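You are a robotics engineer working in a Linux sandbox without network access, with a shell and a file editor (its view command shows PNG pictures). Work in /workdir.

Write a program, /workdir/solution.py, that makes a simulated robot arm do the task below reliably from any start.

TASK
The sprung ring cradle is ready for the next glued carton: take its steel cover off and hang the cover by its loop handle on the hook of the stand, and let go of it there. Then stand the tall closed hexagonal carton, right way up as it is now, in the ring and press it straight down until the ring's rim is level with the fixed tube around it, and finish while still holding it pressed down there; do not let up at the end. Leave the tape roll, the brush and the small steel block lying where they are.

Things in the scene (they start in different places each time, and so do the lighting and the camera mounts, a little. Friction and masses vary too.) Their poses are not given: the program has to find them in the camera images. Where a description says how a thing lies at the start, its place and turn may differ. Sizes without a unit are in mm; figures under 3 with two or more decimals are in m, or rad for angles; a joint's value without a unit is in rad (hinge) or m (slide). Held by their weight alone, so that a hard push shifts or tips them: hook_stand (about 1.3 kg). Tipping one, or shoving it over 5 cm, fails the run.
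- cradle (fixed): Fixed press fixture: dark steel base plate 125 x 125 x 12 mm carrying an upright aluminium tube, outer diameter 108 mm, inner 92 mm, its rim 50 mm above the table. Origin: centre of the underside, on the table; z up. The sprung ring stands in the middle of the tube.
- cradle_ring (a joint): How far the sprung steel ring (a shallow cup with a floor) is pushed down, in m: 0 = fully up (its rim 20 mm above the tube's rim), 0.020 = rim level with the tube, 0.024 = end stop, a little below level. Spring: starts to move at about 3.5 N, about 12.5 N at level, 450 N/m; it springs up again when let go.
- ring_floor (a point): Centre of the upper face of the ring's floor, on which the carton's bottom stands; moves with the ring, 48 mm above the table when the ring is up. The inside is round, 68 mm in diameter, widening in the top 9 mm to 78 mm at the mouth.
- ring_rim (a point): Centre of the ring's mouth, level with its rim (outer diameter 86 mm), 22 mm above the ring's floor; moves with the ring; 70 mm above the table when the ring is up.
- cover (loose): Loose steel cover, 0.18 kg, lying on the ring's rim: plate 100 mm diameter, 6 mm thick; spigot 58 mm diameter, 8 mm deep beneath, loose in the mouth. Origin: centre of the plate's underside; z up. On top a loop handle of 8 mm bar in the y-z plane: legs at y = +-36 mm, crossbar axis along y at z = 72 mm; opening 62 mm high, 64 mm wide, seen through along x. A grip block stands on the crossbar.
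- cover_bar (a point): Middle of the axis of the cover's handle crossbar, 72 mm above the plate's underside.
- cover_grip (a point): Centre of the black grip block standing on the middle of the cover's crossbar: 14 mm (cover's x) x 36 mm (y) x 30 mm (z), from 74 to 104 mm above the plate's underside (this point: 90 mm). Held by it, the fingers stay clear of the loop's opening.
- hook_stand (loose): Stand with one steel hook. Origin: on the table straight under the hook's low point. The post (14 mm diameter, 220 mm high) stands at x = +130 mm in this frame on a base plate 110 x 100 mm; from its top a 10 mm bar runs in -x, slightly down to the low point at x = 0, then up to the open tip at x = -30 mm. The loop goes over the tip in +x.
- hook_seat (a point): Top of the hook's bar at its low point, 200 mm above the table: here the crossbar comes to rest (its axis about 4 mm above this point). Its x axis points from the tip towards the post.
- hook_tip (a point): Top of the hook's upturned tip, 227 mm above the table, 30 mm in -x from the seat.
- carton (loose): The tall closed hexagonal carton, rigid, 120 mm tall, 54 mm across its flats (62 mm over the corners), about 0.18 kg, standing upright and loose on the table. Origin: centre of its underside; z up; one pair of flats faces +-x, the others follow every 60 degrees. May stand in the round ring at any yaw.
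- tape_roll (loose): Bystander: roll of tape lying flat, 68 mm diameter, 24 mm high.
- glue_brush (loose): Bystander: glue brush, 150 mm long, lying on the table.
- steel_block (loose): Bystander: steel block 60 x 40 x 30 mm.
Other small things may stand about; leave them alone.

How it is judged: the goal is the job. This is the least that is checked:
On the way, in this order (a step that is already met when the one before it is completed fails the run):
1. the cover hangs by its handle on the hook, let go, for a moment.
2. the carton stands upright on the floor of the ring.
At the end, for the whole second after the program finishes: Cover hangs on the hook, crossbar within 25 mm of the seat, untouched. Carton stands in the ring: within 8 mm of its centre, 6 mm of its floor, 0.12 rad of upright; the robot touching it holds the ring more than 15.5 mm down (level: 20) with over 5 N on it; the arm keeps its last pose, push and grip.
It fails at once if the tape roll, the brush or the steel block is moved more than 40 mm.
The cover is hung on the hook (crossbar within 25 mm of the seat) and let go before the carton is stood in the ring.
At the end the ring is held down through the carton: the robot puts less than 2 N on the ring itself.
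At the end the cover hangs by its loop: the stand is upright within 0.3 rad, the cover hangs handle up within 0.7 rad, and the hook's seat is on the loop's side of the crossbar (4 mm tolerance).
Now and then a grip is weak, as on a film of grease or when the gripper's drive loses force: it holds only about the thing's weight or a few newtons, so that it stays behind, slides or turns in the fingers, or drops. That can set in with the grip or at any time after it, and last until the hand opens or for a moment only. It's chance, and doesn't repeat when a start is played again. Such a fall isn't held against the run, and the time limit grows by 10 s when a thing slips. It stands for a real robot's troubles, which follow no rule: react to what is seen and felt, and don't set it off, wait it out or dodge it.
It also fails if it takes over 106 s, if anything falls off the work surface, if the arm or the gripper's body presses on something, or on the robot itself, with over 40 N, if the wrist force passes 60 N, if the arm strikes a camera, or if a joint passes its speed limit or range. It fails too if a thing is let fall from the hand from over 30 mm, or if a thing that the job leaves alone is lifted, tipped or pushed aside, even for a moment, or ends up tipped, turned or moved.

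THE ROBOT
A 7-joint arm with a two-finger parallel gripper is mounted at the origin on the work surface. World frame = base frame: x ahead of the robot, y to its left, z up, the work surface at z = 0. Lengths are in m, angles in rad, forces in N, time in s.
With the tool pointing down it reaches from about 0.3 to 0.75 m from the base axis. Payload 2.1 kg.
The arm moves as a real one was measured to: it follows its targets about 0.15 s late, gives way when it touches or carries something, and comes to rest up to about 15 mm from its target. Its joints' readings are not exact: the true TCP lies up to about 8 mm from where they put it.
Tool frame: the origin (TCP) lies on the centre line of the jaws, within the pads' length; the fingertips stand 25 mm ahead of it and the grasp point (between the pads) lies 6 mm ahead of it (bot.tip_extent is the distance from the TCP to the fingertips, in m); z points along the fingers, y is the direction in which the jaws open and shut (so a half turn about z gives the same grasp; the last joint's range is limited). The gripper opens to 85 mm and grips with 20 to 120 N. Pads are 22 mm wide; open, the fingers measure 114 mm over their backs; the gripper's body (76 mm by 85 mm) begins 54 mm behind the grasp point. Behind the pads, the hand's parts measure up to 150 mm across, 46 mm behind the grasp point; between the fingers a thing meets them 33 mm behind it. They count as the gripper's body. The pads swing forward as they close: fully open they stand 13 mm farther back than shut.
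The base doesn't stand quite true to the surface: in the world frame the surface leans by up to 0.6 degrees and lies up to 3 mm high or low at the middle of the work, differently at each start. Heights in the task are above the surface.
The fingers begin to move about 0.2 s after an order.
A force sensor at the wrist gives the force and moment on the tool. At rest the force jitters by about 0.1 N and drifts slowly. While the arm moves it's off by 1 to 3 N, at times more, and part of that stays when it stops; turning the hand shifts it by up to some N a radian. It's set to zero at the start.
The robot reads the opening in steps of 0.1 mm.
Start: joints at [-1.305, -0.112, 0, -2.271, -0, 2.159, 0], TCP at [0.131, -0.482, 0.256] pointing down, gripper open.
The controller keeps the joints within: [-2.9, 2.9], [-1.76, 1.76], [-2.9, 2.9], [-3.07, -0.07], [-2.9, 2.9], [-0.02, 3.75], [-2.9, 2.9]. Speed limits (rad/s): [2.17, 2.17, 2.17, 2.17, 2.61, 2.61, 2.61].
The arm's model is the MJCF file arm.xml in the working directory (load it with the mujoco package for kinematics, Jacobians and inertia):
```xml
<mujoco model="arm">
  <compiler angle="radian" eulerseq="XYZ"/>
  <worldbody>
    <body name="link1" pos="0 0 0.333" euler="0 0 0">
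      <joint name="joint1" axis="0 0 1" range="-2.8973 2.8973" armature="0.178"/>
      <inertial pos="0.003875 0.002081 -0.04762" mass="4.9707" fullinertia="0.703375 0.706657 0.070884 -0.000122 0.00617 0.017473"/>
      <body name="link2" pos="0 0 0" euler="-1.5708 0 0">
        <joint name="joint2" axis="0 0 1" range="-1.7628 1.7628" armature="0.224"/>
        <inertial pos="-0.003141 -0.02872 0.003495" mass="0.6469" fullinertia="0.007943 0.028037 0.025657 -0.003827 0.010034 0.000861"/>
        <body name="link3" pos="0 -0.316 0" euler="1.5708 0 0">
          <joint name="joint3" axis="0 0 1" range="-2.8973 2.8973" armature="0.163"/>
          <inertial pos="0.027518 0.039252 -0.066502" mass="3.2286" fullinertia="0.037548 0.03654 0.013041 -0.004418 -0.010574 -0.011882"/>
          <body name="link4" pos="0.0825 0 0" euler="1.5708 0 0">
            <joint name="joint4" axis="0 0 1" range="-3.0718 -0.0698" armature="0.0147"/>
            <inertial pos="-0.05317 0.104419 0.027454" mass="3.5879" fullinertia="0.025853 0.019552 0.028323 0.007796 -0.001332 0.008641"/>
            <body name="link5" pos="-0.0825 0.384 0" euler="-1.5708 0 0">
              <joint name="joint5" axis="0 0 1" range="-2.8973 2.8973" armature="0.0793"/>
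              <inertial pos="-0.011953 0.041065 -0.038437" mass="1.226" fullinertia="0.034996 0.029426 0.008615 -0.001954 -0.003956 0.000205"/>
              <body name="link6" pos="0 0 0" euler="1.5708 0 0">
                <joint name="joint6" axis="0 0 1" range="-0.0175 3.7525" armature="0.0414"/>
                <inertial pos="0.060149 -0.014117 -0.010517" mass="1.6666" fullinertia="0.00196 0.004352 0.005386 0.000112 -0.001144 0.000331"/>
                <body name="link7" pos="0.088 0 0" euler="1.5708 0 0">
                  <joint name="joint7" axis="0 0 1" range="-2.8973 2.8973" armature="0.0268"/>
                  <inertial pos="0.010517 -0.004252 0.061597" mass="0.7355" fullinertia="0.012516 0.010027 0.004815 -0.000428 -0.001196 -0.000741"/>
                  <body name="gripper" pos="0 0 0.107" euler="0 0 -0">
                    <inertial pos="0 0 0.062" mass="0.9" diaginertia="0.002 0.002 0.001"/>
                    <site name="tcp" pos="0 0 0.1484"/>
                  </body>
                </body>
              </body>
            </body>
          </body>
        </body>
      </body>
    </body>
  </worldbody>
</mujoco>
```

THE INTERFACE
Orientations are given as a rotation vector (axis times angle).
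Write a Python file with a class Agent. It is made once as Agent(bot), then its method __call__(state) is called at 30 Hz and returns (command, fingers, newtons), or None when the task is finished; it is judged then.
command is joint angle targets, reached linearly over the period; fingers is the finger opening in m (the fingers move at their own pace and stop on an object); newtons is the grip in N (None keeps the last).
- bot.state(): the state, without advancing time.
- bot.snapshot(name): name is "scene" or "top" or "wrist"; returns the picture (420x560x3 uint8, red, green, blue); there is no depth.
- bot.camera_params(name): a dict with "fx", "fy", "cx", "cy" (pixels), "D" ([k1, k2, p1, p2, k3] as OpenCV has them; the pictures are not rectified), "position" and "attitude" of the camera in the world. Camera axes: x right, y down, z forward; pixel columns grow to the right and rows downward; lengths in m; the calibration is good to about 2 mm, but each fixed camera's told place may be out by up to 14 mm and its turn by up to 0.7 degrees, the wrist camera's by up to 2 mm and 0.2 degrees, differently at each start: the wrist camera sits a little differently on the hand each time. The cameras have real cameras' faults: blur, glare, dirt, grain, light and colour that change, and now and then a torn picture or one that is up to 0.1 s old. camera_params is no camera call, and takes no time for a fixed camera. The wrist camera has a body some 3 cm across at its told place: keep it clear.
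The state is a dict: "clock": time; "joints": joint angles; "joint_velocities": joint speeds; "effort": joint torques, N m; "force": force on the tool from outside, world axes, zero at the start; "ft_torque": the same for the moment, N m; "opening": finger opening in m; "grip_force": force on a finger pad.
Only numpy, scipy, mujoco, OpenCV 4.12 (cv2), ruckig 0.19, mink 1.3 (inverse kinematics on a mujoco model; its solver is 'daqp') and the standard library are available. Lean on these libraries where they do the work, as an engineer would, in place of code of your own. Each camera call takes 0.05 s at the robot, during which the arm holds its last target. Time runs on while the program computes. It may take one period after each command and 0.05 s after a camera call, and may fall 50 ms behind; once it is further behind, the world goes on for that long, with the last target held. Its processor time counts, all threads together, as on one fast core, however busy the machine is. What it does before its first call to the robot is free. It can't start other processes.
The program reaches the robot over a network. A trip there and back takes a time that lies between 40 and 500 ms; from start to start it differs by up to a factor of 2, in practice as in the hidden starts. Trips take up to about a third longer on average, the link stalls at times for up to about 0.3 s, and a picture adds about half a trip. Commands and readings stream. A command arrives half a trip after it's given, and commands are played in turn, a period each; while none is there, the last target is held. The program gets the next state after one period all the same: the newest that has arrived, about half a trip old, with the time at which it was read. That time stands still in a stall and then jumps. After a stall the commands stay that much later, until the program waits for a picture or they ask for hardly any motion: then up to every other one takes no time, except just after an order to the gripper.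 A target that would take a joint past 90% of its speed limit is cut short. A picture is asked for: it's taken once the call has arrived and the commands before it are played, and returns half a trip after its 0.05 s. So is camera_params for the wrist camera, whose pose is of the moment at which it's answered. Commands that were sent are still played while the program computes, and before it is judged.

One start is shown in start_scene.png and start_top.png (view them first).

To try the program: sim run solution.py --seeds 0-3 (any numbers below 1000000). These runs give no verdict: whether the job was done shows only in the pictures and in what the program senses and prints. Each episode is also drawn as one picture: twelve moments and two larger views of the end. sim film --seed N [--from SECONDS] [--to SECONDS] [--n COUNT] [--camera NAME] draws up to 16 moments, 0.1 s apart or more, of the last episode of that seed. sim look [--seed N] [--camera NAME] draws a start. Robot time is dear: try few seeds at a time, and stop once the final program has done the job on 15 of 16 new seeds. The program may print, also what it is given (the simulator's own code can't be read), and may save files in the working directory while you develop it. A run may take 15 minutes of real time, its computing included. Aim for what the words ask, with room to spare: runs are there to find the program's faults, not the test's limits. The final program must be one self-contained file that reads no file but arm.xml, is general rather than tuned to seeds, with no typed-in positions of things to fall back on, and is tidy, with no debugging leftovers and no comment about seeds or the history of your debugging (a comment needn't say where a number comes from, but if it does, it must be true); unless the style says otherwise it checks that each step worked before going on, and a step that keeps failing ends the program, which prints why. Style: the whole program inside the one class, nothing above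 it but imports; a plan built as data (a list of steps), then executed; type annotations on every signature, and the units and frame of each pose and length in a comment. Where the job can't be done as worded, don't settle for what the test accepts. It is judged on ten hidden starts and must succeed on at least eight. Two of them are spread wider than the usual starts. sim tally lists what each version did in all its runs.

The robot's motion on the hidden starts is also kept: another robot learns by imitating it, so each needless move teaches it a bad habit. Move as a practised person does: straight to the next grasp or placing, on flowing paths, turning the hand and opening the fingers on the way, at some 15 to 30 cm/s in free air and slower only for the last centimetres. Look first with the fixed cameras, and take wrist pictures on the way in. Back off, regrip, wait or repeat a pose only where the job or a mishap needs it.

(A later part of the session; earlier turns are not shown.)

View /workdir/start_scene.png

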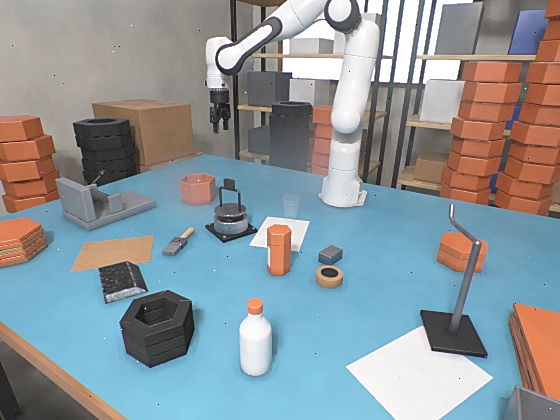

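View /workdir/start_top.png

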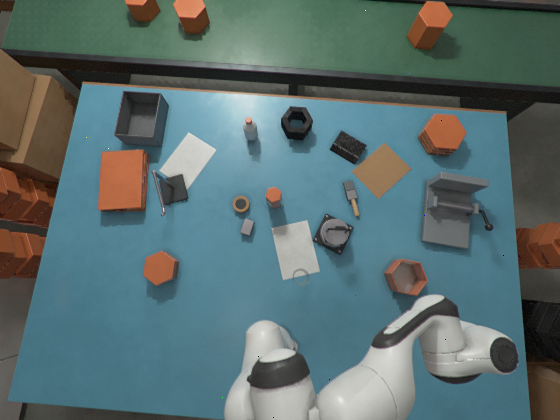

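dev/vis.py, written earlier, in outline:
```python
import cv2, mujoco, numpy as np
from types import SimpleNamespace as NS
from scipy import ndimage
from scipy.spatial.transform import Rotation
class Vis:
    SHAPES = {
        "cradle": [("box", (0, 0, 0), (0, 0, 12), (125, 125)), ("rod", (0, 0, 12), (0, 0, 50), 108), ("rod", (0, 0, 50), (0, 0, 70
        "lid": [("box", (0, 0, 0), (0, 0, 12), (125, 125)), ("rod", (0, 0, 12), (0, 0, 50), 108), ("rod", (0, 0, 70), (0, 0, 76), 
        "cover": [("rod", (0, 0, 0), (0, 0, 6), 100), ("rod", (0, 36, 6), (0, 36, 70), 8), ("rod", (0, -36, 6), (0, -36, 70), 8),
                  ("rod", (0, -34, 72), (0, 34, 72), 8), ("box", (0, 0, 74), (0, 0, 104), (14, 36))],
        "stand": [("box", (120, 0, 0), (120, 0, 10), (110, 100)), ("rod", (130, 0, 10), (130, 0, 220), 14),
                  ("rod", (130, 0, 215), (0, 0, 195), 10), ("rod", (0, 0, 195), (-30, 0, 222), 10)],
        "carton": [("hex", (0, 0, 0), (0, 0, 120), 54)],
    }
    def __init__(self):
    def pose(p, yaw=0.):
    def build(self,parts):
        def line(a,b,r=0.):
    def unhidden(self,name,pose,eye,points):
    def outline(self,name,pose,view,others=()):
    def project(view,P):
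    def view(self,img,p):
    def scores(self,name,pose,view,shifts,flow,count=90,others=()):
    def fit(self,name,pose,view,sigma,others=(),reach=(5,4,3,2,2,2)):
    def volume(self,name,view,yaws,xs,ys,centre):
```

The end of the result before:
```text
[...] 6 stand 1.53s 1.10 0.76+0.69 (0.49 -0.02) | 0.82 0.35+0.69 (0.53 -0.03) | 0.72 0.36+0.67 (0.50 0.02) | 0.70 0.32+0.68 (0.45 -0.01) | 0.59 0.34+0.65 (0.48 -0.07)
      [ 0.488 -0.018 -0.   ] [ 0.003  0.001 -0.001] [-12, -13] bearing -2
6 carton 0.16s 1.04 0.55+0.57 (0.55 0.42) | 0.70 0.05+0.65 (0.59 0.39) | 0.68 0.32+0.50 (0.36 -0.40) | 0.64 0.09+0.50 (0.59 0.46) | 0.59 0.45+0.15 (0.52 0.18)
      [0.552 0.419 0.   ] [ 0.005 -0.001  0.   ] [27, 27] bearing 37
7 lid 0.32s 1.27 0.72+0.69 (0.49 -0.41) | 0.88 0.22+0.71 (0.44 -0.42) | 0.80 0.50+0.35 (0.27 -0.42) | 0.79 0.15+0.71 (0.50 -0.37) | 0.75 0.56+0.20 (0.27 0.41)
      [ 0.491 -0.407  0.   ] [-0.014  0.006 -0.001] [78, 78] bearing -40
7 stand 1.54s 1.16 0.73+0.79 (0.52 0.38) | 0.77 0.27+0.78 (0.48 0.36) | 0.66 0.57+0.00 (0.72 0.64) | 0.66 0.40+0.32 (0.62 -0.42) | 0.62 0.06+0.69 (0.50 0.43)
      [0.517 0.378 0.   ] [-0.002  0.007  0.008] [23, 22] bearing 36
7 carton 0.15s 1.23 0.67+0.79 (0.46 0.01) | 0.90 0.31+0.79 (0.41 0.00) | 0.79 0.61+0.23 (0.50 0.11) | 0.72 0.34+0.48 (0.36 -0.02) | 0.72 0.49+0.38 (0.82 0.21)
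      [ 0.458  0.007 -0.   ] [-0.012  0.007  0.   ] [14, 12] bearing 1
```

```bash
cd /workdir; cat dev/vis.py > dev/explore.py; cat >> dev/explore.py <<'E'
import mink,pickle,os
class Agent(Vis):
    def __init__(self,bot):
        Vis.__init__(self);self.bot=bot
        self.m=mujoco.MjModel.from_xml_path('arm.xml');self.cfg=mink.Configuration(self.m)
        self.task=mink.FrameTask('tcp','site',1.,.3);self.post=mink.PostureTask(self.m,[0,0,.01,0,0,0,0]);self.post.set_target(np.zeros(7))
        self.log=[];self.pics=[];self.g=self.run();self.f=.085;self.tag=''
    def __call__(self,s):
        self.s=s
        try: q=next(self.g)
        except StopIteration:
            pickle.dump((self.log,self.pics,self.found),open('data/ex_%d.pkl'%os.getpid(),'wb'));return None
        self.log.append((s,q.copy(),self.tag));return q,self.f,40
    def ik(self,T):
        self.task.set_target(mink.SE3.from_matrix(T))
        for _ in range(3): self.cfg.integrate_inplace(mink.solve_ik(self.cfg,[self.task,self.post],1.,'daqp',1e-6),1.)
        return self.cfg.q
    def down(self,p,yaw): return self.pose(p,yaw)@np.diag([1,-1,-1,1.])
    def go(self,T,dur,hold,tag):
        self.tag=tag
        A=self.T;rv=Rotation.from_matrix(T[:3,:3]@A[:3,:3].T).as_rotvec();n=int(dur*30)
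        for i in range(1,n+1):
            u=i/n;u=u**3*(10-15*u+6*u*u);X=A.copy();X[:3,3]+=u*(T[:3,3]-A[:3,3]);X[:3,:3]=Rotation.from_rotvec(u*rv).as_matrix()@A[:3,:3]
            yield self.ik(X)
        self.T=T
        for i in range(int(hold*30)): yield self.cfg.q
    def snap(self,n='wrist'):
        a=self.bot.state();im=self.bot.snapshot(n);b=self.bot.state();p=self.bot.camera_params(n)
        self.pics.append((n,im,p,a,b,self.tag));return self.view(im,p)
    def run(self):
        self.cfg.update(self.s['joints']);self.T=self.cfg.get_transform_frame_to_world('tcp','site').as_matrix()
        vs=[self.snap(n) for n in('top','scene')];xs=np.arange(.2,.85,.007);ys=np.arange(-.65,.65,.007);F={}
        for name,yaws,c in (('lid',np.arange(8)*np.pi/16,0),('stand',np.arange(-8,9)*np.pi/24,.12),('carton',np.arange(4)*np.pi/12,0)):
            A,B=[self.volume(name,v,yaws,xs,ys,c) for v in vs]
            S=A+ndimage.maximum_filter(B,(3,11,11),mode='wrap');k,a,b=np.unravel_index(S.argmax(),S.shape)
            F[name]=self.pose([xs[a],ys[b],0],yaws[k])@self.pose([-c,0,0])
        self.found=F;p=F['lid'][:3,3]
        yield from self.go(self.down(p+[0,0,.29],0),2.5,1,'lid1');self.snap()
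        yield from self.go(self.down(p+[0,0,.23],0),1,1,'lid2');self.snap()
        for d in (.002,.004,.006,.008,.006,.004,.002,0):
            yield from self.go(self.down(p+[d,d,.23+d],0),.1,.7,'steps')
        self.f=.036
        yield from self.go(self.down(p+[0,0,.32],0),1,0,'up')
        S=F['stand'];yaw=np.arctan2(S[1,0],S[0,0])
        yield from self.go(self.down((S@[-.09,0,.32,1])[:3],yaw),2.5,1,'st1');self.snap()
        yield from self.go(self.down((S@[0,0,.34,1])[:3],yaw),1,1,'st2');self.snap()
        self.f=.085;p=F['carton'][:3,3]
        yield from self.go(self.down(p+[0,0,.32],0),2.5,0,'c0')
        yield from self.go(self.down(p+[0,0,.2],0),1,1,'c1');self.snap()
E
sim run dev/explore.py --seeds 0-1; ls data pics
```

```text
seed 0: ran (29.66 s, 0.88 s of it while the program computed)
  peaks (forces smoothed over 0.04 s; joint_speed as a share of its limit): {'wrist_N': 3.55, 'joint_speed': 0.52}
seed 1: ran (28.76 s, 1.03 s of it while the program computed)
  peaks (forces smoothed over 0.04 s; joint_speed as a share of its limit): {'wrist_N': 1.94, 'joint_speed': 0.82}
seed 0 drawn, picture: /workdir/pics/film_10_0.png
seed 1 drawn, picture: /workdir/pics/film_10_1.png
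2 run
data:
det.pkl
ex_3286.pkl
ex_3287.pkl
probe_0_990.pkl
probe_1_992.pkl
probe_2_1706.pkl
probe_3_1707.pkl
probe_4_1705.pkl
probe_5_1703.pkl
probe_6_2708.pkl
probe_7_2711.pkl

pics:
film_10_0.png
film_10_1.png
look_1.png
m_scene.png
m_top.png
z.png
```

```bash
cd /workdir; python -c "import matplotlib" ; cat > dev/plot.py <<'E'
import cv2,numpy as np
COL=[(0,0,255),(0,160,0),(255,0,0),(0,180,220),(200,0,200),(200,200,0),(0,0,0)]
def plot(t,Y,title,w=1500,h=220,lim=None):
    im=np.full((h,w,3),255,np.uint8);Y=np.asarray(Y).reshape(len(t),-1);lo,hi=lim or (np.nanmin(Y),np.nanmax(Y)+1e-9)
    x=50+(t-t[0])/(t[-1]-t[0])*(w-60)
    for v in np.linspace(lo,hi,5):
        y=int(h-15-(v-lo)/(hi-lo)*(h-30));cv2.line(im,(50,y),(w,y),(220,)*3);cv2.putText(im,'%.3g'%v,(0,y+4),0,.4,(0,0,0))
    for s in range(int(t[0])+1,int(t[-1])+1):
        xx=int(50+(s-t[0])/(t[-1]-t[0])*(w-60));cv2.line(im,(xx,0),(xx,h),(230,)*3);cv2.putText(im,str(s),(xx,h-2),0,.35,(0,0,0))
    for k in range(Y.shape[1]): cv2.polylines(im,[np.c_[x,h-15-(np.clip(Y[:,k],lo,hi)-lo)/(hi-lo)*(h-30)].astype(np.int32)],False,COL[k%7],1,cv2.LINE_AA)
    cv2.putText(im,title,(60,12),0,.45,(0,0,0));return im
E
cat > dev/t2.py <<'E'
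import sys;sys.path.insert(0,'dev')
import pickle,glob,mujoco
from plot import *
m=mujoco.MjModel.from_xml_path('arm.xml');d=mujoco.MjData(m)
def fk(q): d.qpos[:]=q;mujoco.mj_kinematics(m,d);return d.site_xpos[0].copy()
ims=[];W=[]
for f in sorted(glob.glob('data/ex_*')):
    log,pics,F=pickle.load(open(f,'rb'))
    t=np.array([l[0]['clock'] for l in log]);q=np.array([l[0]['joints'] for l in log]);c=np.array([l[1] for l in log])
    for k in range(5,25):print(k,'%.4f'%np.abs(q[k:70]-c[:70-k]).mean(),end='; ')
    k=min(range(3,25),key=lambda k:np.abs(q[k:100]-c[:100-k]).mean());cs=np.r_[[c[0]]*k,c[:-k]]
    P=np.array([fk(x) for x in q]);C=np.array([fk(x) for x in cs]);n=np.arange(len(t))/30
    ims+=[plot(n,(q-cs)*1e3,'joint err mrad k=%d'%k,lim=(-30,30)),plot(n,(P-C)*1e3,'pos err mm',lim=(-16,16)),plot(n,[l[0]['force'] for l in log],'force'),plot(n,np.diff(t,prepend=0),'dt',h=80,lim=(0,.2))]
    print([(p[5],round(p[4]['clock']-p[3]['clock'],2)) for p in pics]);W.append([p[1] for p in pics[2:]])
cv2.imwrite('pics/p.png',np.vstack(ims))
cv2.imwrite('pics/w.png',np.vstack([np.hstack(r) for w in W for r in (w[:3],w[3:]+[w[0]*0])])[...,::-1])
E
python dev/t2.py
```

View /workdir/pics/p.png

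View /workdir/pics/w.png

```text
5 0.0569; 6 0.0532; 7 0.0495; 8 0.0458; 9 0.0419; 10 0.0380; 11 0.0341; 12 0.0300; 13 0.0260; 14 0.0218; 15 0.0176; 16 0.0145; 17 0.0127; 18 0.0116; 19 0.0115; 20 0.0138; 21 0.0177; 22 0.0217; 23 0.0258; 24 0.0300; [('', 0.27), ('', 0.48), ('lid1', 0.45), ('lid2', 0.4), ('st1', 0.43), ('st2', 0.62), ('c1', 0.43)]
5 0.0924; 6 0.0833; 7 0.0739; 8 0.0643; 9 0.0544; 10 0.0444; 11 0.0343; 12 0.0253; 13 0.0197; 14 0.0193; 15 0.0251; 16 0.0357; 17 0.0470; 18 0.0588; 19 0.0707; 20 0.0829; 21 0.0951; 22 0.1075; 23 0.1200; 24 0.1326; [('', 0.24), ('', 0.28), ('lid1', 0.4), ('lid2', 0.33), ('st1', 0.38), ('st2', 0.32), ('c1', 0.44)]
Traceback (most recent call last):
  File "<string>", line 1, in <module>
    import matplotlib
ModuleNotFoundError: No module named 'matplotlib'
```

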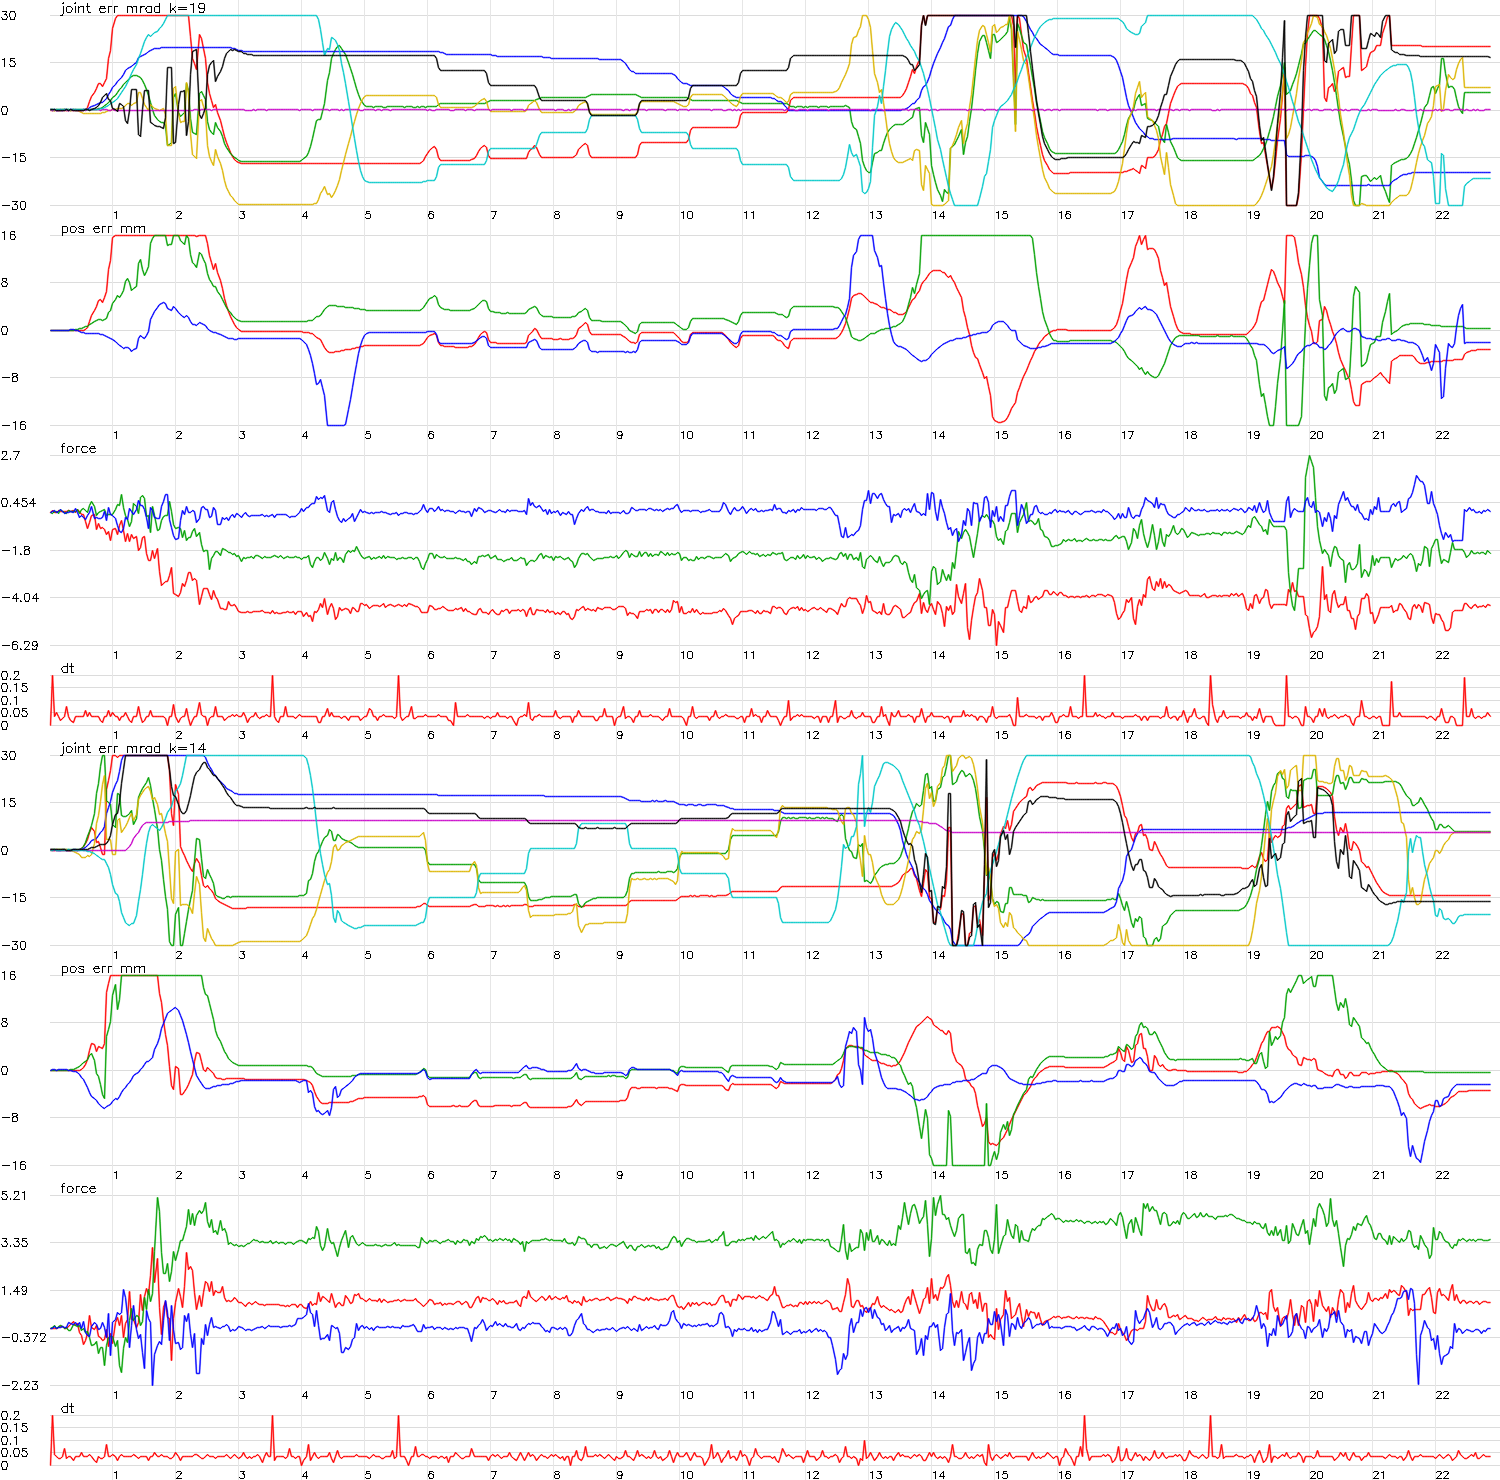

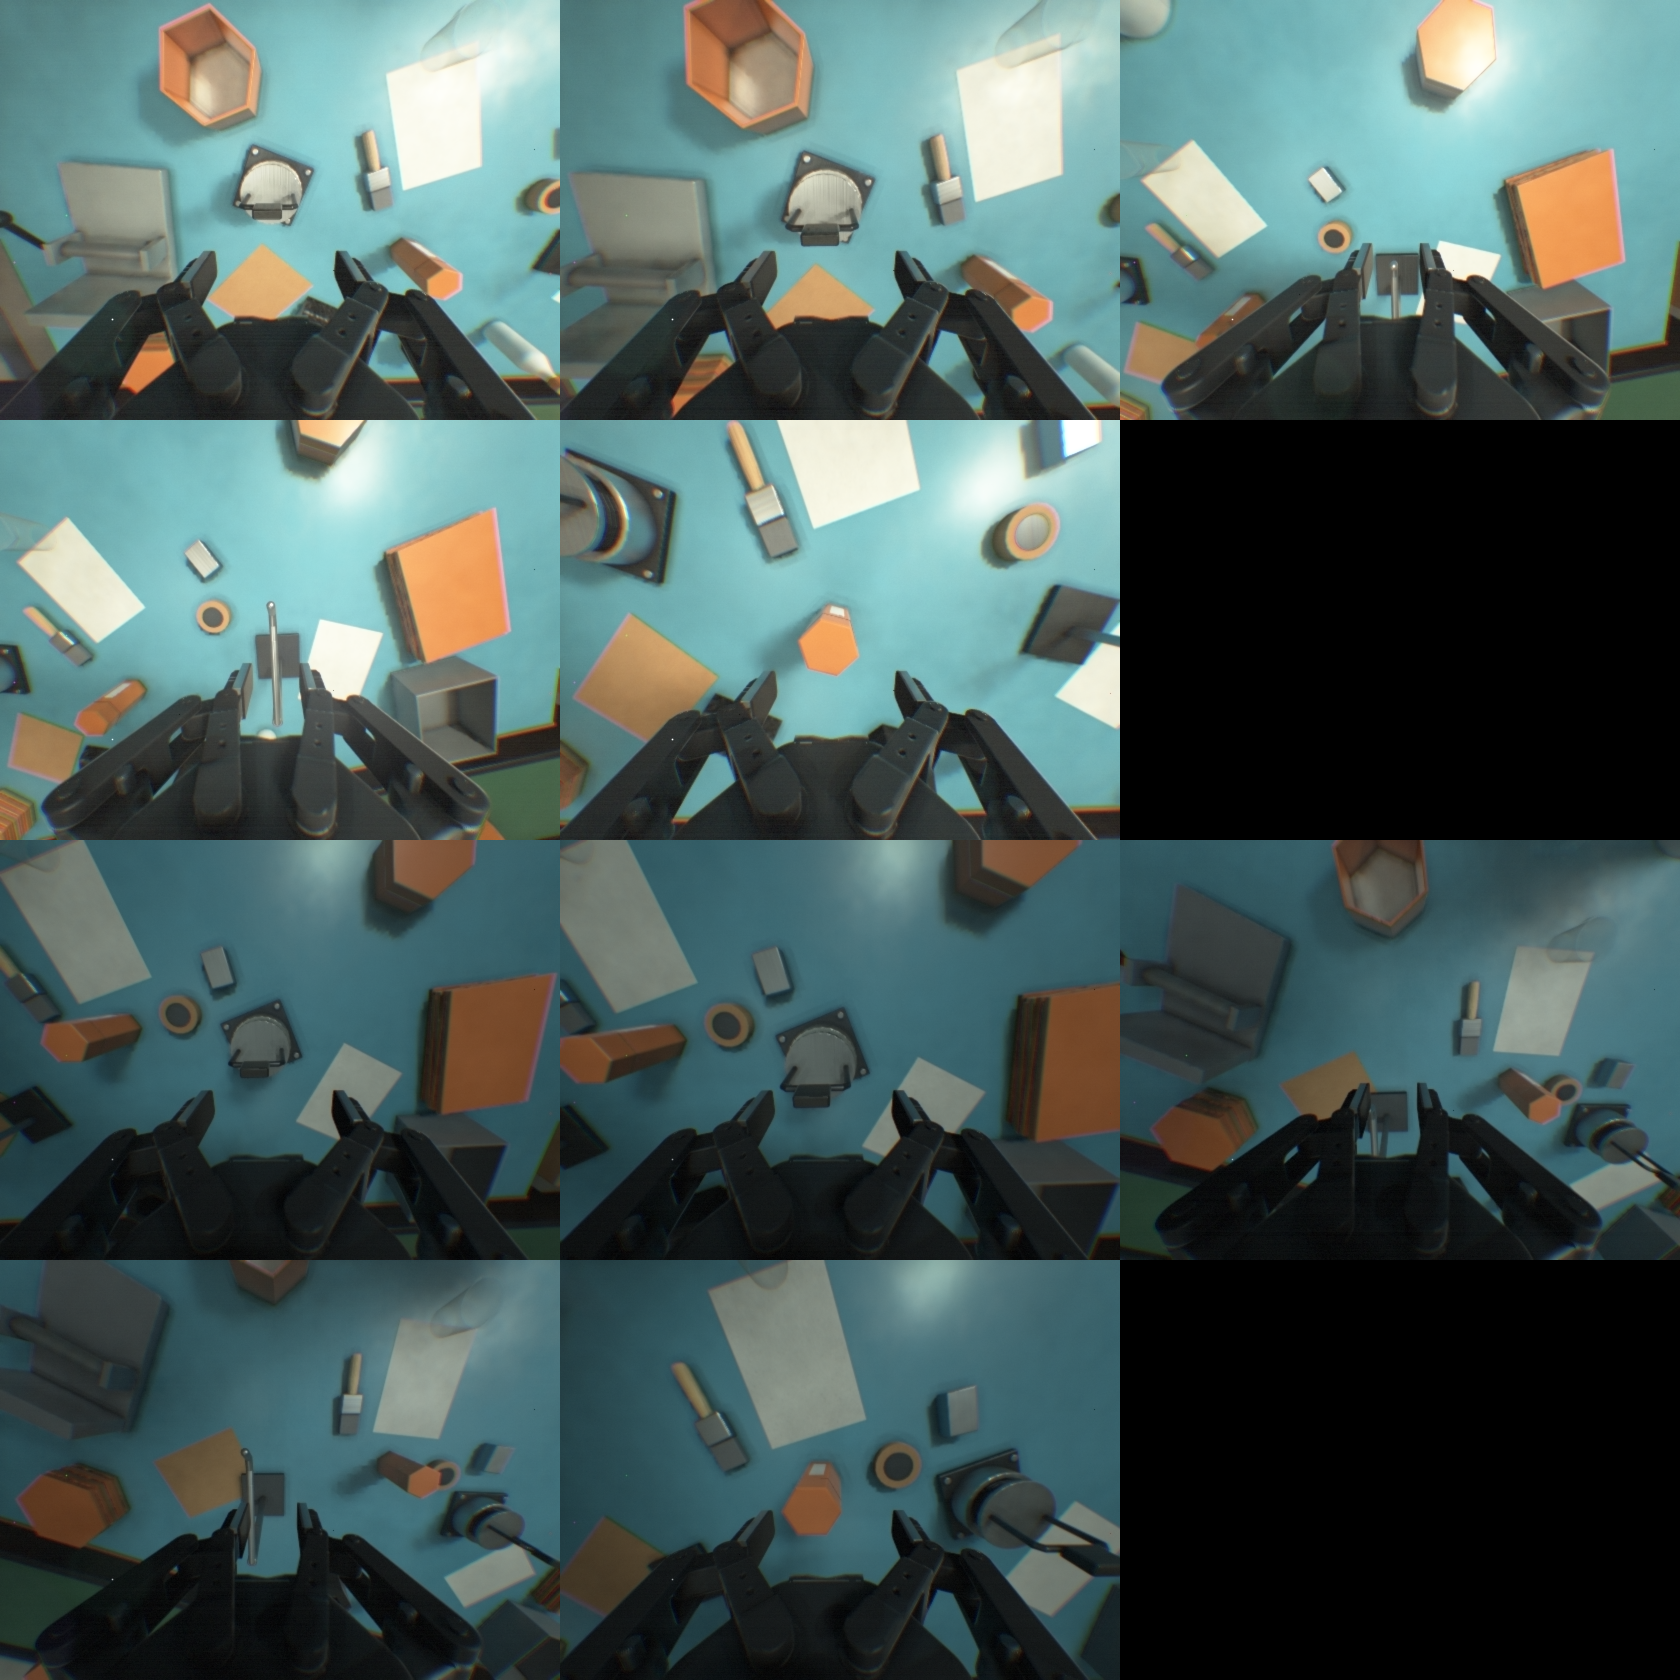

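```bash
cd /workdir; cat > dev/t3.py <<'E'
import sys;sys.path.insert(0,'dev')
import pickle,glob,mujoco,numpy as np
np.set_printoptions(precision=2,suppress=True,linewidth=160)
m=mujoco.MjModel.from_xml_path('arm.xml');d=mujoco.MjData(m)
for f in sorted(glob.glob('data/ex_*')):
    log,pics,F=pickle.load(open(f,'rb'));A=[];b=[];rows=[]
    for i in range(25,len(log)):
        if np.abs(log[i][1]-log[i-20][1]).max()<1e-6 and (i==len(log)-1 or np.abs(log[i+1][1]-log[i][1]).max()>1e-7):
            s=log[i][0];d.qpos[:]=s['joints'];mujoco.mj_forward(m,d);J=np.zeros((6,7));mujoco.mj_jacSite(m,d,J[:3],J[3:],0)
            e=log[i][1]-s['joints'];K=np.diag([40,30,50,25,35,25,10])+J.T@np.diag([750]*3+[15]*3)@J
            print(log[i][2].ljust(6),'Ke',K@e,'eff',s['effort']-d.qfrc_bias,'cart',J@e*1e3)
E
python dev/t3.py
cat > dev/t4.py <<'E'
import sys;sys.path.insert(0,'dev')
from vis import *
import pickle,glob
np.set_printoptions(precision=1,suppress=True,linewidth=160)
V=Vis();ims=[]
def loc(name,p,v,yaws,r=.03,sig=[.01,.01,.01,1e-4,1e-4,.2]):
    g=np.stack(np.meshgrid(*[np.arange(-r,r+.001,.002)]*2,[-.006,0.,.006]),-1).reshape(-1,3);best=[]
    for y in yaws:
        q=p@V.pose([0,0,0],y);sc=V.scores(name,q,v,g,v.flow);q[:3,3]+=g[sc.argmax()];best.append((sc.max(),q))
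    return V.fit(name,max(best,key=lambda b:b[0])[1],v,sig)
for f in sorted(glob.glob('data/ex_*')):
    log,pics,F=pickle.load(open(f,'rb'));row=[]
    for n,im,p,a,b,tag in pics[2:]:
        v=V.view(im,p);big=cv2.resize(np.clip(im*(140/np.median(im)),0,255).astype(np.uint8),None,fx=4,fy=4,interpolation=cv2.INTER_CUBIC)
        if tag[:3]=='lid':
            P,s=loc('lid',F['lid'],v,[-.1,0,.1]);r=[('lid',P,s)]
            C,s=loc('cover',V.pose(P[:3,3]+[0,0,.07]),v,np.arange(-1.5,1.6,.1),.006);r.append(('cover',C,s))
        elif tag=='st1': continue
        elif tag[:2]=='st': r=[('stand',*loc('stand',F['stand'],v,[-.1,-.05,0,.05,.1]))]
        else: r=[('carton',*loc('carton',F['carton'],v,[-.2,0,.2]))]
        for k,P,s in r:
            print(tag,k,P[:3,3]*1e3,np.degrees(np.arctan2(P[1,0],P[0,0])).round(1),round(s,2),'fixed',F.get(k,P)[:3,3]*1e3);V.draw(big,k,P,v,4,(255,0,0) if k=='cover' else (0,255,0))
        u=(V.project(v,P[:3,3]+[.03*(k=='stand'),0,.1*(k!='cover')])*4).astype(int);row.append(big[u[1]-250:u[1]+300,u[0]-225:u[0]+225])
    ims.append(np.hstack(row))
cv2.imwrite('pics/z.png',np.vstack(ims)[...,::-1])
E
python dev/t4.py
```

View /workdir/pics/z.png

```text
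lid1   Ke [ 0.48  0.12 -1.12  1.26 -0.27 -0.81 -0.41] eff [ 0.5   0.59 -1.09  1.6  -0.15 -0.72 -0.37] cart [ 0.37 -1.49  1.42 10.31 17.23 15.72]
lid2   Ke [ 0.43 -0.77 -1.19  1.49 -0.31  1.66 -0.41] eff [ 0.46 -0.28 -1.11  0.49 -0.19  0.96 -0.37] cart [  2.6   -3.33   0.3  -13.9  -13.4   15.81]
steps  Ke [ 0.28 -1.66 -1.27  2.31 -0.28  1.68 -0.29] eff [ 0.4  -1.16 -1.07  1.3  -0.15  0.97 -0.26] cart [  2.75  -3.52   2.25 -13.43 -12.95  10.92]
steps  Ke [ 0.2  -1.89 -1.29  2.29 -0.24  1.4  -0.17] eff [ 0.3  -1.44 -1.13  1.44 -0.11  0.83 -0.14] cart [  2.17  -3.04   2.93 -11.6  -10.62   6.23]
steps  Ke [ 0.18 -1.94 -1.26  2.06 -0.18  1.04 -0.06] eff [ 0.25 -1.58 -1.13  1.42 -0.07  0.62 -0.03] cart [ 1.43 -2.31  3.29 -9.38 -7.68  1.76]
steps  Ke [ 0.19 -2.01 -1.22  1.86 -0.12  0.7   0.06] eff [ 0.25 -1.73 -1.11  1.43 -0.03  0.42  0.09] cart [ 0.76 -1.57  3.67 -7.22 -4.81 -2.61]
steps  Ke [ 0.09 -1.08 -0.9   0.96 -0.14  0.62 -0.06] eff [ 0.07 -0.86 -0.87  0.57 -0.06  0.38 -0.02] cart [ 0.42 -1.28  1.7  -6.52 -5.38  1.99]
steps  Ke [-0.28 -0.63 -0.9   0.68 -0.23  0.78 -0.16] eff [-0.37 -0.38 -0.94  0.18 -0.1   0.47 -0.12] cart [ 0.39 -1.94  0.62 -7.16 -7.45  5.67]
steps  Ke [-0.61 -0.6  -0.85  0.94 -0.31  1.15 -0.27] eff [-0.74 -0.25 -0.93  0.22 -0.14  0.69 -0.23] cart [  0.98  -2.95   0.31  -8.76 -10.92   9.5 ]
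steps  Ke [-0.95 -0.51 -0.81  1.14 -0.39  1.49 -0.37] eff [-1.13 -0.07 -0.92  0.23 -0.17  0.87 -0.34] cart [  1.49  -3.93  -0.13 -10.21 -14.2   13.29]
st1    Ke [ 1.17 -0.3  -0.49  1.52  0.28 -0.58  0.34] eff [ 1.02  0.   -0.62  1.68  0.16 -0.56  0.37] cart [  0.11   1.81   2.26  -9.44  13.33 -12.46]
st2    Ke [ 0.15 -0.28  0.93  1.6   0.02 -0.63 -0.41] eff [-0.08  0.05  0.73  1.71 -0.02 -0.61 -0.37] cart [ 0.81  1.08  2.2  -7.63 14.53 16.63]
c1     Ke [-0.5  -1.72  1.3   1.8  -0.03  1.61 -0.4 ] eff [-1.21 -1.33  0.68  0.81 -0.08  0.98 -0.36] cart [  3.35  -0.28   1.95   4.58 -20.36  15.61]
lid1   Ke [ 0.35 -0.15 -1.28  1.4  -0.8  -0.7  -0.41] eff [ 1.01  0.38 -0.61  1.67 -0.58 -0.64 -0.37] cart [  1.69  -0.78   1.78 -17.59  10.97  18.34]
lid2   Ke [ 0.36 -0.93 -1.28  1.71 -0.81  1.81 -0.42] eff [ 1.03 -0.32 -0.59  0.68 -0.63  1.05 -0.37] cart [  4.69   0.65   0.53  -1.94 -23.63  19.01]
steps  Ke [ 0.29 -1.23 -1.33  2.69 -0.8   1.89 -0.38] eff [ 0.97 -0.44 -0.62  1.58 -0.61  1.01 -0.33] cart [  6.09   1.25   1.42  -3.19 -20.64  17.33]
steps  Ke [ 0.29 -0.46 -1.33  2.38 -0.79  1.53 -0.34] eff [ 0.95  0.36 -0.63  1.46 -0.58  0.72 -0.3 ] cart [  6.07   1.31   0.36  -6.08 -14.44  15.85]
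steps  Ke [ 0.28 -0.14 -1.33  2.47 -0.77  1.29 -0.3 ] eff [ 0.95  0.65 -0.62  1.7  -0.57  0.53 -0.26] cart [ 6.32  1.48  0.11 -8.34 -9.61 14.35]
steps  Ke [ 0.26 -0.17 -1.34  2.28 -0.75  0.84 -0.26] eff [ 0.94  0.6  -0.63  1.72 -0.56  0.25 -0.22] cart [  5.36   1.06   0.53 -10.75  -4.8   12.88]
steps  Ke [ 0.23  0.06 -1.23  0.98 -0.76  0.52 -0.3 ] eff [ 0.9   0.58 -0.55  0.64 -0.58  0.19 -0.25] cart [ 3.02 -0.05 -0.17 -9.72 -6.59 14.37]
steps  Ke [ 0.11 -0.35 -1.24  0.83 -0.8   0.71 -0.33] eff [ 0.75  0.06 -0.57  0.4  -0.59  0.4  -0.29] cart [  2.55  -0.49   0.27  -7.19 -11.33  15.57]
steps  Ke [-0.01 -1.03 -1.22  1.01 -0.82  1.03 -0.37] eff [ 0.61 -0.65 -0.57  0.44 -0.6   0.64 -0.33] cart [  2.46  -0.71   1.17  -4.18 -16.99  16.83]
steps  Ke [-0.11 -1.63 -1.2   1.13 -0.85  1.32 -0.4 ] eff [ 0.48 -1.34 -0.56  0.42 -0.61  0.9  -0.36] cart [  2.33  -0.94   1.97  -1.22 -22.44  18.11]
st1    Ke [-1.51 -0.06  0.31  1.32 -0.64 -0.85 -0.41] eff [-1.08  0.5   0.74  1.63 -0.38 -0.71 -0.37] cart [-0.4  -2.16  1.82  7.6  18.2  16.46]
st2    Ke [-0.72 -0.01 -1.25  1.5  -0.49 -0.79  0.34] eff [-0.01  0.6  -0.58  1.63 -0.24 -0.72  0.37] cart [  0.35  -1.87   1.74   1.95  19.02 -13.08]
c1     Ke [ 0.6  -1.74 -0.58  2.11 -0.1   1.65  0.31] eff [ 0.86 -1.12 -0.32  1.03 -0.12  0.99  0.34] cart [  3.54   0.4    2.33  -5.03 -20.57 -10.1 ]
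lid1 lid [ 470.1 -371.     3.7] 67.7 0.7 fixed [ 473. -356.    0.]
lid1 cover [ 464.6 -368.1   86. ] -3.1 0.58 fixed [ 464.6 -368.1   86. ]
lid2 lid [ 470.9 -369.5    2. ] 67.7 0.66 fixed [ 473. -356.    0.]
lid2 cover [ 465.3 -367.    82.1] 1.2 0.55 fixed [ 465.3 -367.    82.1]
st2 stand [524.9 312.8   7.5] -14.3 0.81 fixed [525.1 319.1   0. ]
c1 carton [619.7 -84.7   6.4] 43.9 0.82 fixed [627. -76.   0.]
lid1 lid [570.  231.3   3.9] 20.7 0.75 fixed [550. 260.   0.]
lid1 cover [571.3 231.9  67.2] -0.5 0.59 fixed [571.3 231.9  67.2]
lid2 lid [569.3 232.5   1.5] 20.9 0.72 fixed [550. 260.   0.]
lid2 cover [570.5 233.1  67.7] -0.6 0.61 fixed [570.5 233.1  67.7]
st2 stand [ 606.4 -323.1   -4.6] 22.2 0.69 fixed [ 586.1 -289.9    0. ]
c1 carton [534.6 -33.5   4.1] -0.8 0.74 fixed [515.  -6.   0.]
```

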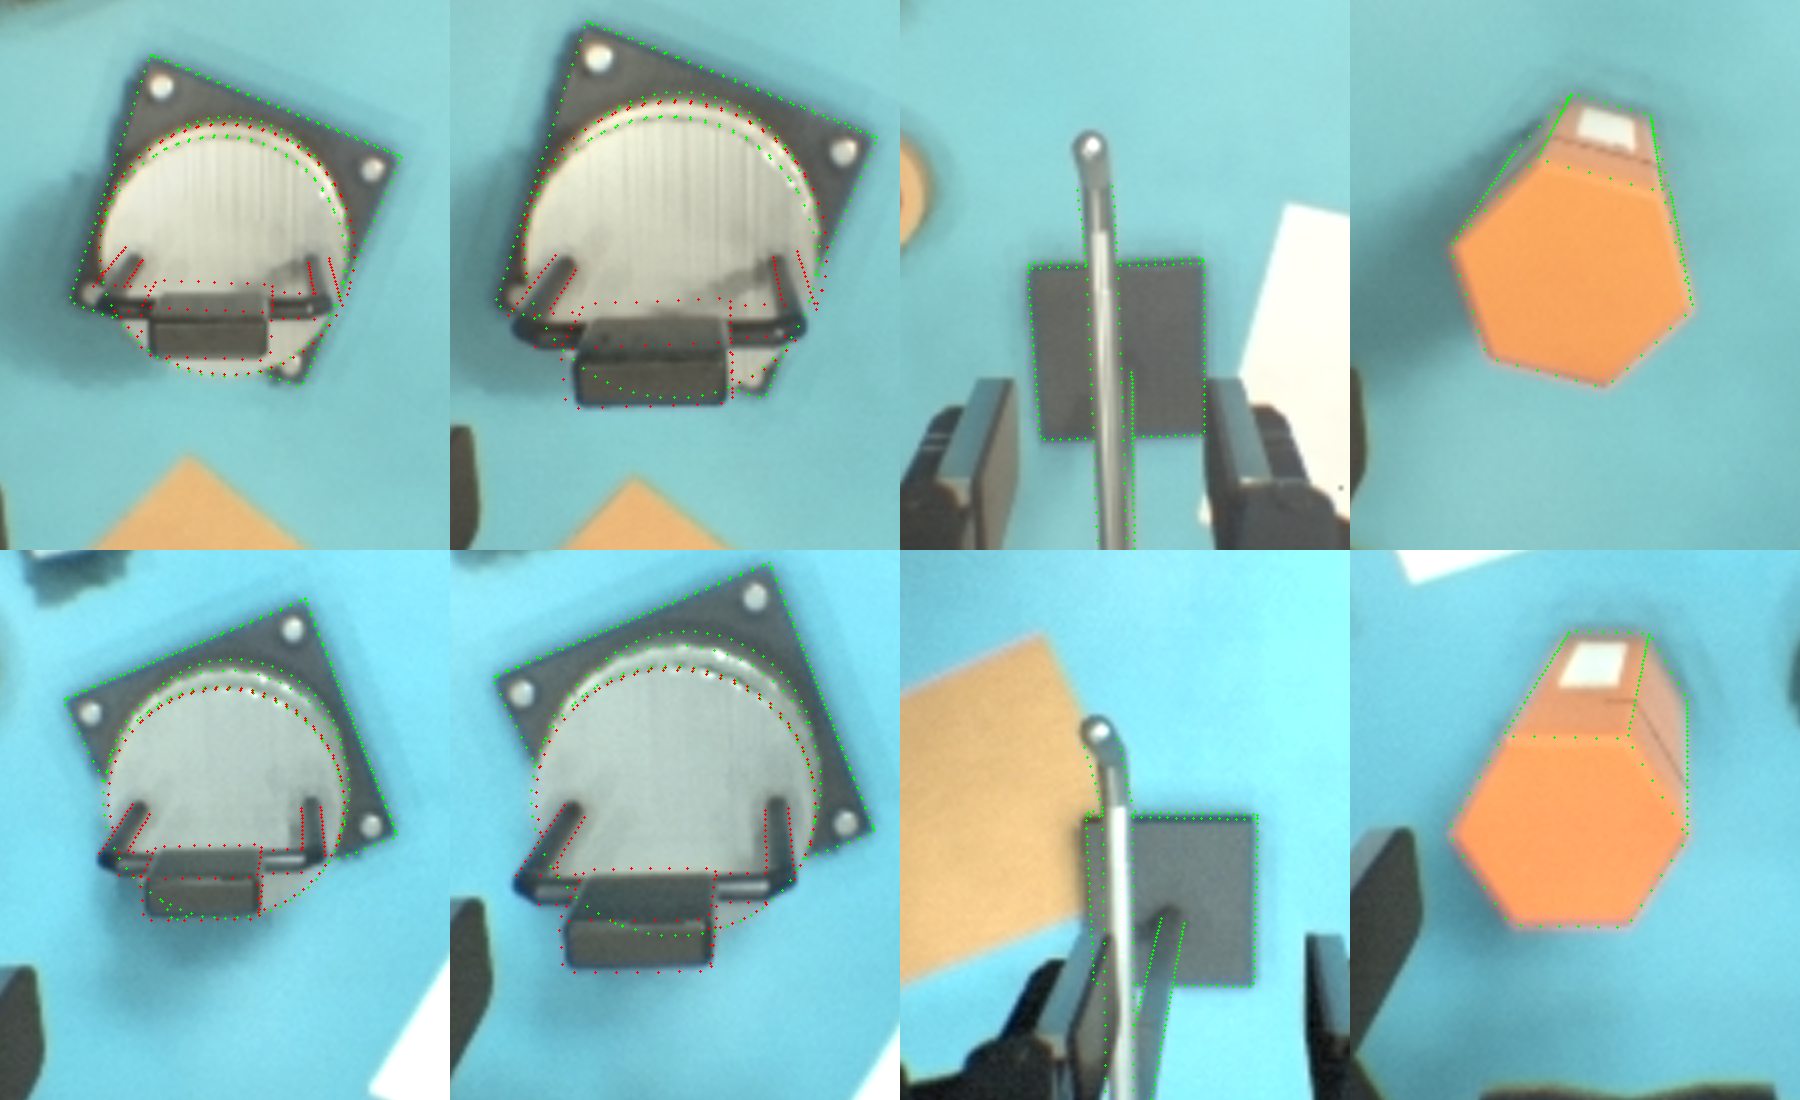

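```bash
cd /workdir; cat > dev/t3.py <<'E'
import sys;sys.path.insert(0,'dev')
import pickle,glob,mujoco,numpy as np
from scipy.signal import savgol_filter
np.set_printoptions(precision=2,suppress=True,linewidth=160)
m=mujoco.MjModel.from_xml_path('arm.xml');d=mujoco.MjData(m);A=[];b=[]
for f in sorted(glob.glob('data/ex_*')):
    log,pics,F=pickle.load(open(f,'rb'));R=[];V=[]
    for i in range(25,len(log)):
        s=log[i][0];d.qpos[:]=s['joints'];mujoco.mj_forward(m,d);R.append(s['effort']-d.qfrc_bias);V.append(s['joint_velocities'])
        if np.abs(log[i][1]-log[i-20][1]).max()<1e-6:
            J=np.zeros((6,7));mujoco.mj_jacSite(m,d,J[:3],J[3:],0);e=log[i][1]-s['joints']
            A.append(np.c_[np.diag(e),J[:3].T@J[:3]@e,J[3:].T@J[3:]@e,J[:3].T@J[3:]@e+J[3:].T@J[:3]@e*0,np.eye(7)]);b.append(R[-1])
            Jf=np.zeros((6,7));mujoco.mj_jac(m,d,Jf[:3],Jf[3:],d.body('gripper').xpos,m.body('gripper').id)
            A[-1][:,9]=Jf[:3].T@Jf[:3]@e
    R=np.array(R);V=np.array(V)
    for j in range(7):
        print(j+1,[np.round(np.median(R[k,j]),2) if k.sum()>3 else None for k in ((V[:,j]>.03)&(V[:,j]<.4),(V[:,j]<-.03)&(V[:,j]>-.4))],end=' ')
    print()
A=np.vstack(A);b=np.concatenate(b);x=np.linalg.lstsq(A,b,rcond=None)[0];print(x,np.std(A@x-b))
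E
python dev/t3.py
cat > dev/t5.py <<'E'
import sys;sys.path.insert(0,'dev')
from vis import *
import pickle,glob,itertools
fs=sorted(glob.glob('data/probe_*'),key=lambda f:int(f.split('_')[1]));det=pickle.load(open('data/det.pkl','rb'))
V=Vis();vs=[]
for i,f in enumerate(fs):
    d=pickle.load(open(f,'rb'));vs.append([V.view(d[n][0],d[n+'_p']) for n in('top','scene')])
for bx,th in itertools.product((112,116,120,124),(8,10,12)):
    S=list(V.SHAPES['stand']);S[0]=("box",(bx,0,0),(bx,0,th),(110,100));V.shapes['stand']=V.build(S)
    print(bx,th,np.mean([[V.fit('stand',det[i,'stand'][c],vs[i][c],[.01,.01,.01,1e-4,1e-4,.2],reach=(3,2,2,2))[1] for c in(0,1)] for i in range(8)],0).round(3))
for i in range(8):
    r=[]
    for c in (0,1):
        p=det[i,'lid'][c][:3,3]+[0,0,.07];ys=np.arange(-90,90,6);g=np.stack(np.meshgrid(*[[-.003,0,.003]]*2,[0.]),-1).reshape(-1,3)
        s=[V.scores('cover',V.pose(p,np.radians(y)),vs[i][c],g,vs[i][c].flow,200).max() for y in ys];r.append((ys[np.argmax(s)],round(max(s),2),round(np.median(s),2)))
    print(i,r)
E
python dev/t5.py
```

```text
1 [np.float64(0.25), np.float64(-0.81)] 2 [np.float64(0.43), np.float64(-2.63)] 3 [np.float64(2.08), np.float64(-1.69)] 4 [np.float64(1.65), np.float64(0.16)] 5 [None, None] 6 [np.float64(1.02), np.float64(-0.69)] 7 [np.float64(0.35), np.float64(-0.38)] 
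1 [np.float64(0.78), np.float64(-0.23)] 2 [np.float64(0.66), np.float64(-2.45)] 3 [np.float64(1.9), np.float64(-1.61)] 4 [np.float64(1.6), np.float64(0.23)] 5 [np.float64(0.98), None] 6 [np.float64(1.0), np.float64(-0.7)] 7 [np.float64(0.36), np.float64(-0.37)] 
[ 35.61  33.81  54.58  18.7   42.29  29.15  13.87 -84.05  10.73 801.2   -0.05   0.06  -0.03   0.14  -0.01   0.06   0.03] 0.06576246943780874
112 8 [0.695 0.613]
112 10 [0.697 0.603]
112 12 [0.693 0.588]
116 8 [0.716 0.683]
116 10 [0.718 0.673]
116 12 [0.717 0.661]
120 8 [0.742 0.73 ]
120 10 [0.742 0.726]
120 12 [0.738 0.718]
124 8 [0.752 0.743]
124 10 [0.754 0.744]
124 12 [0.751 0.731]
0 [(np.int64(0), np.float32(0.66), np.float32(0.46)), (np.int64(0), np.float32(0.76), np.float32(0.43))]
1 [(np.int64(0), np.float32(0.61), np.float32(0.43)), (np.int64(0), np.float32(0.59), np.float32(0.3))]
2 [(np.int64(-12), np.float32(0.71), np.float32(0.49)), (np.int64(-6), np.float32(0.73), np.float32(0.41))]
3 [(np.int64(-18), np.float32(0.58), np.float32(0.42)), (np.int64(-18), np.float32(0.6), np.float32(0.27))]
4 [(np.int64(12), np.float32(0.6), np.float32(0.41)), (np.int64(12), np.float32(0.77), np.float32(0.46))]
5 [(np.int64(0), np.float32(0.51), np.float32(0.32)), (np.int64(6), np.float32(0.69), np.float32(0.42))]
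6 [(np.int64(-24), np.float32(0.57), np.float32(0.4)), (np.int64(-24), np.float32(0.56), np.float32(0.3))]
7 [(np.int64(12), np.float32(0.63), np.float32(0.39)), (np.int64(18), np.float32(0.71), np.float32(0.51))]
```

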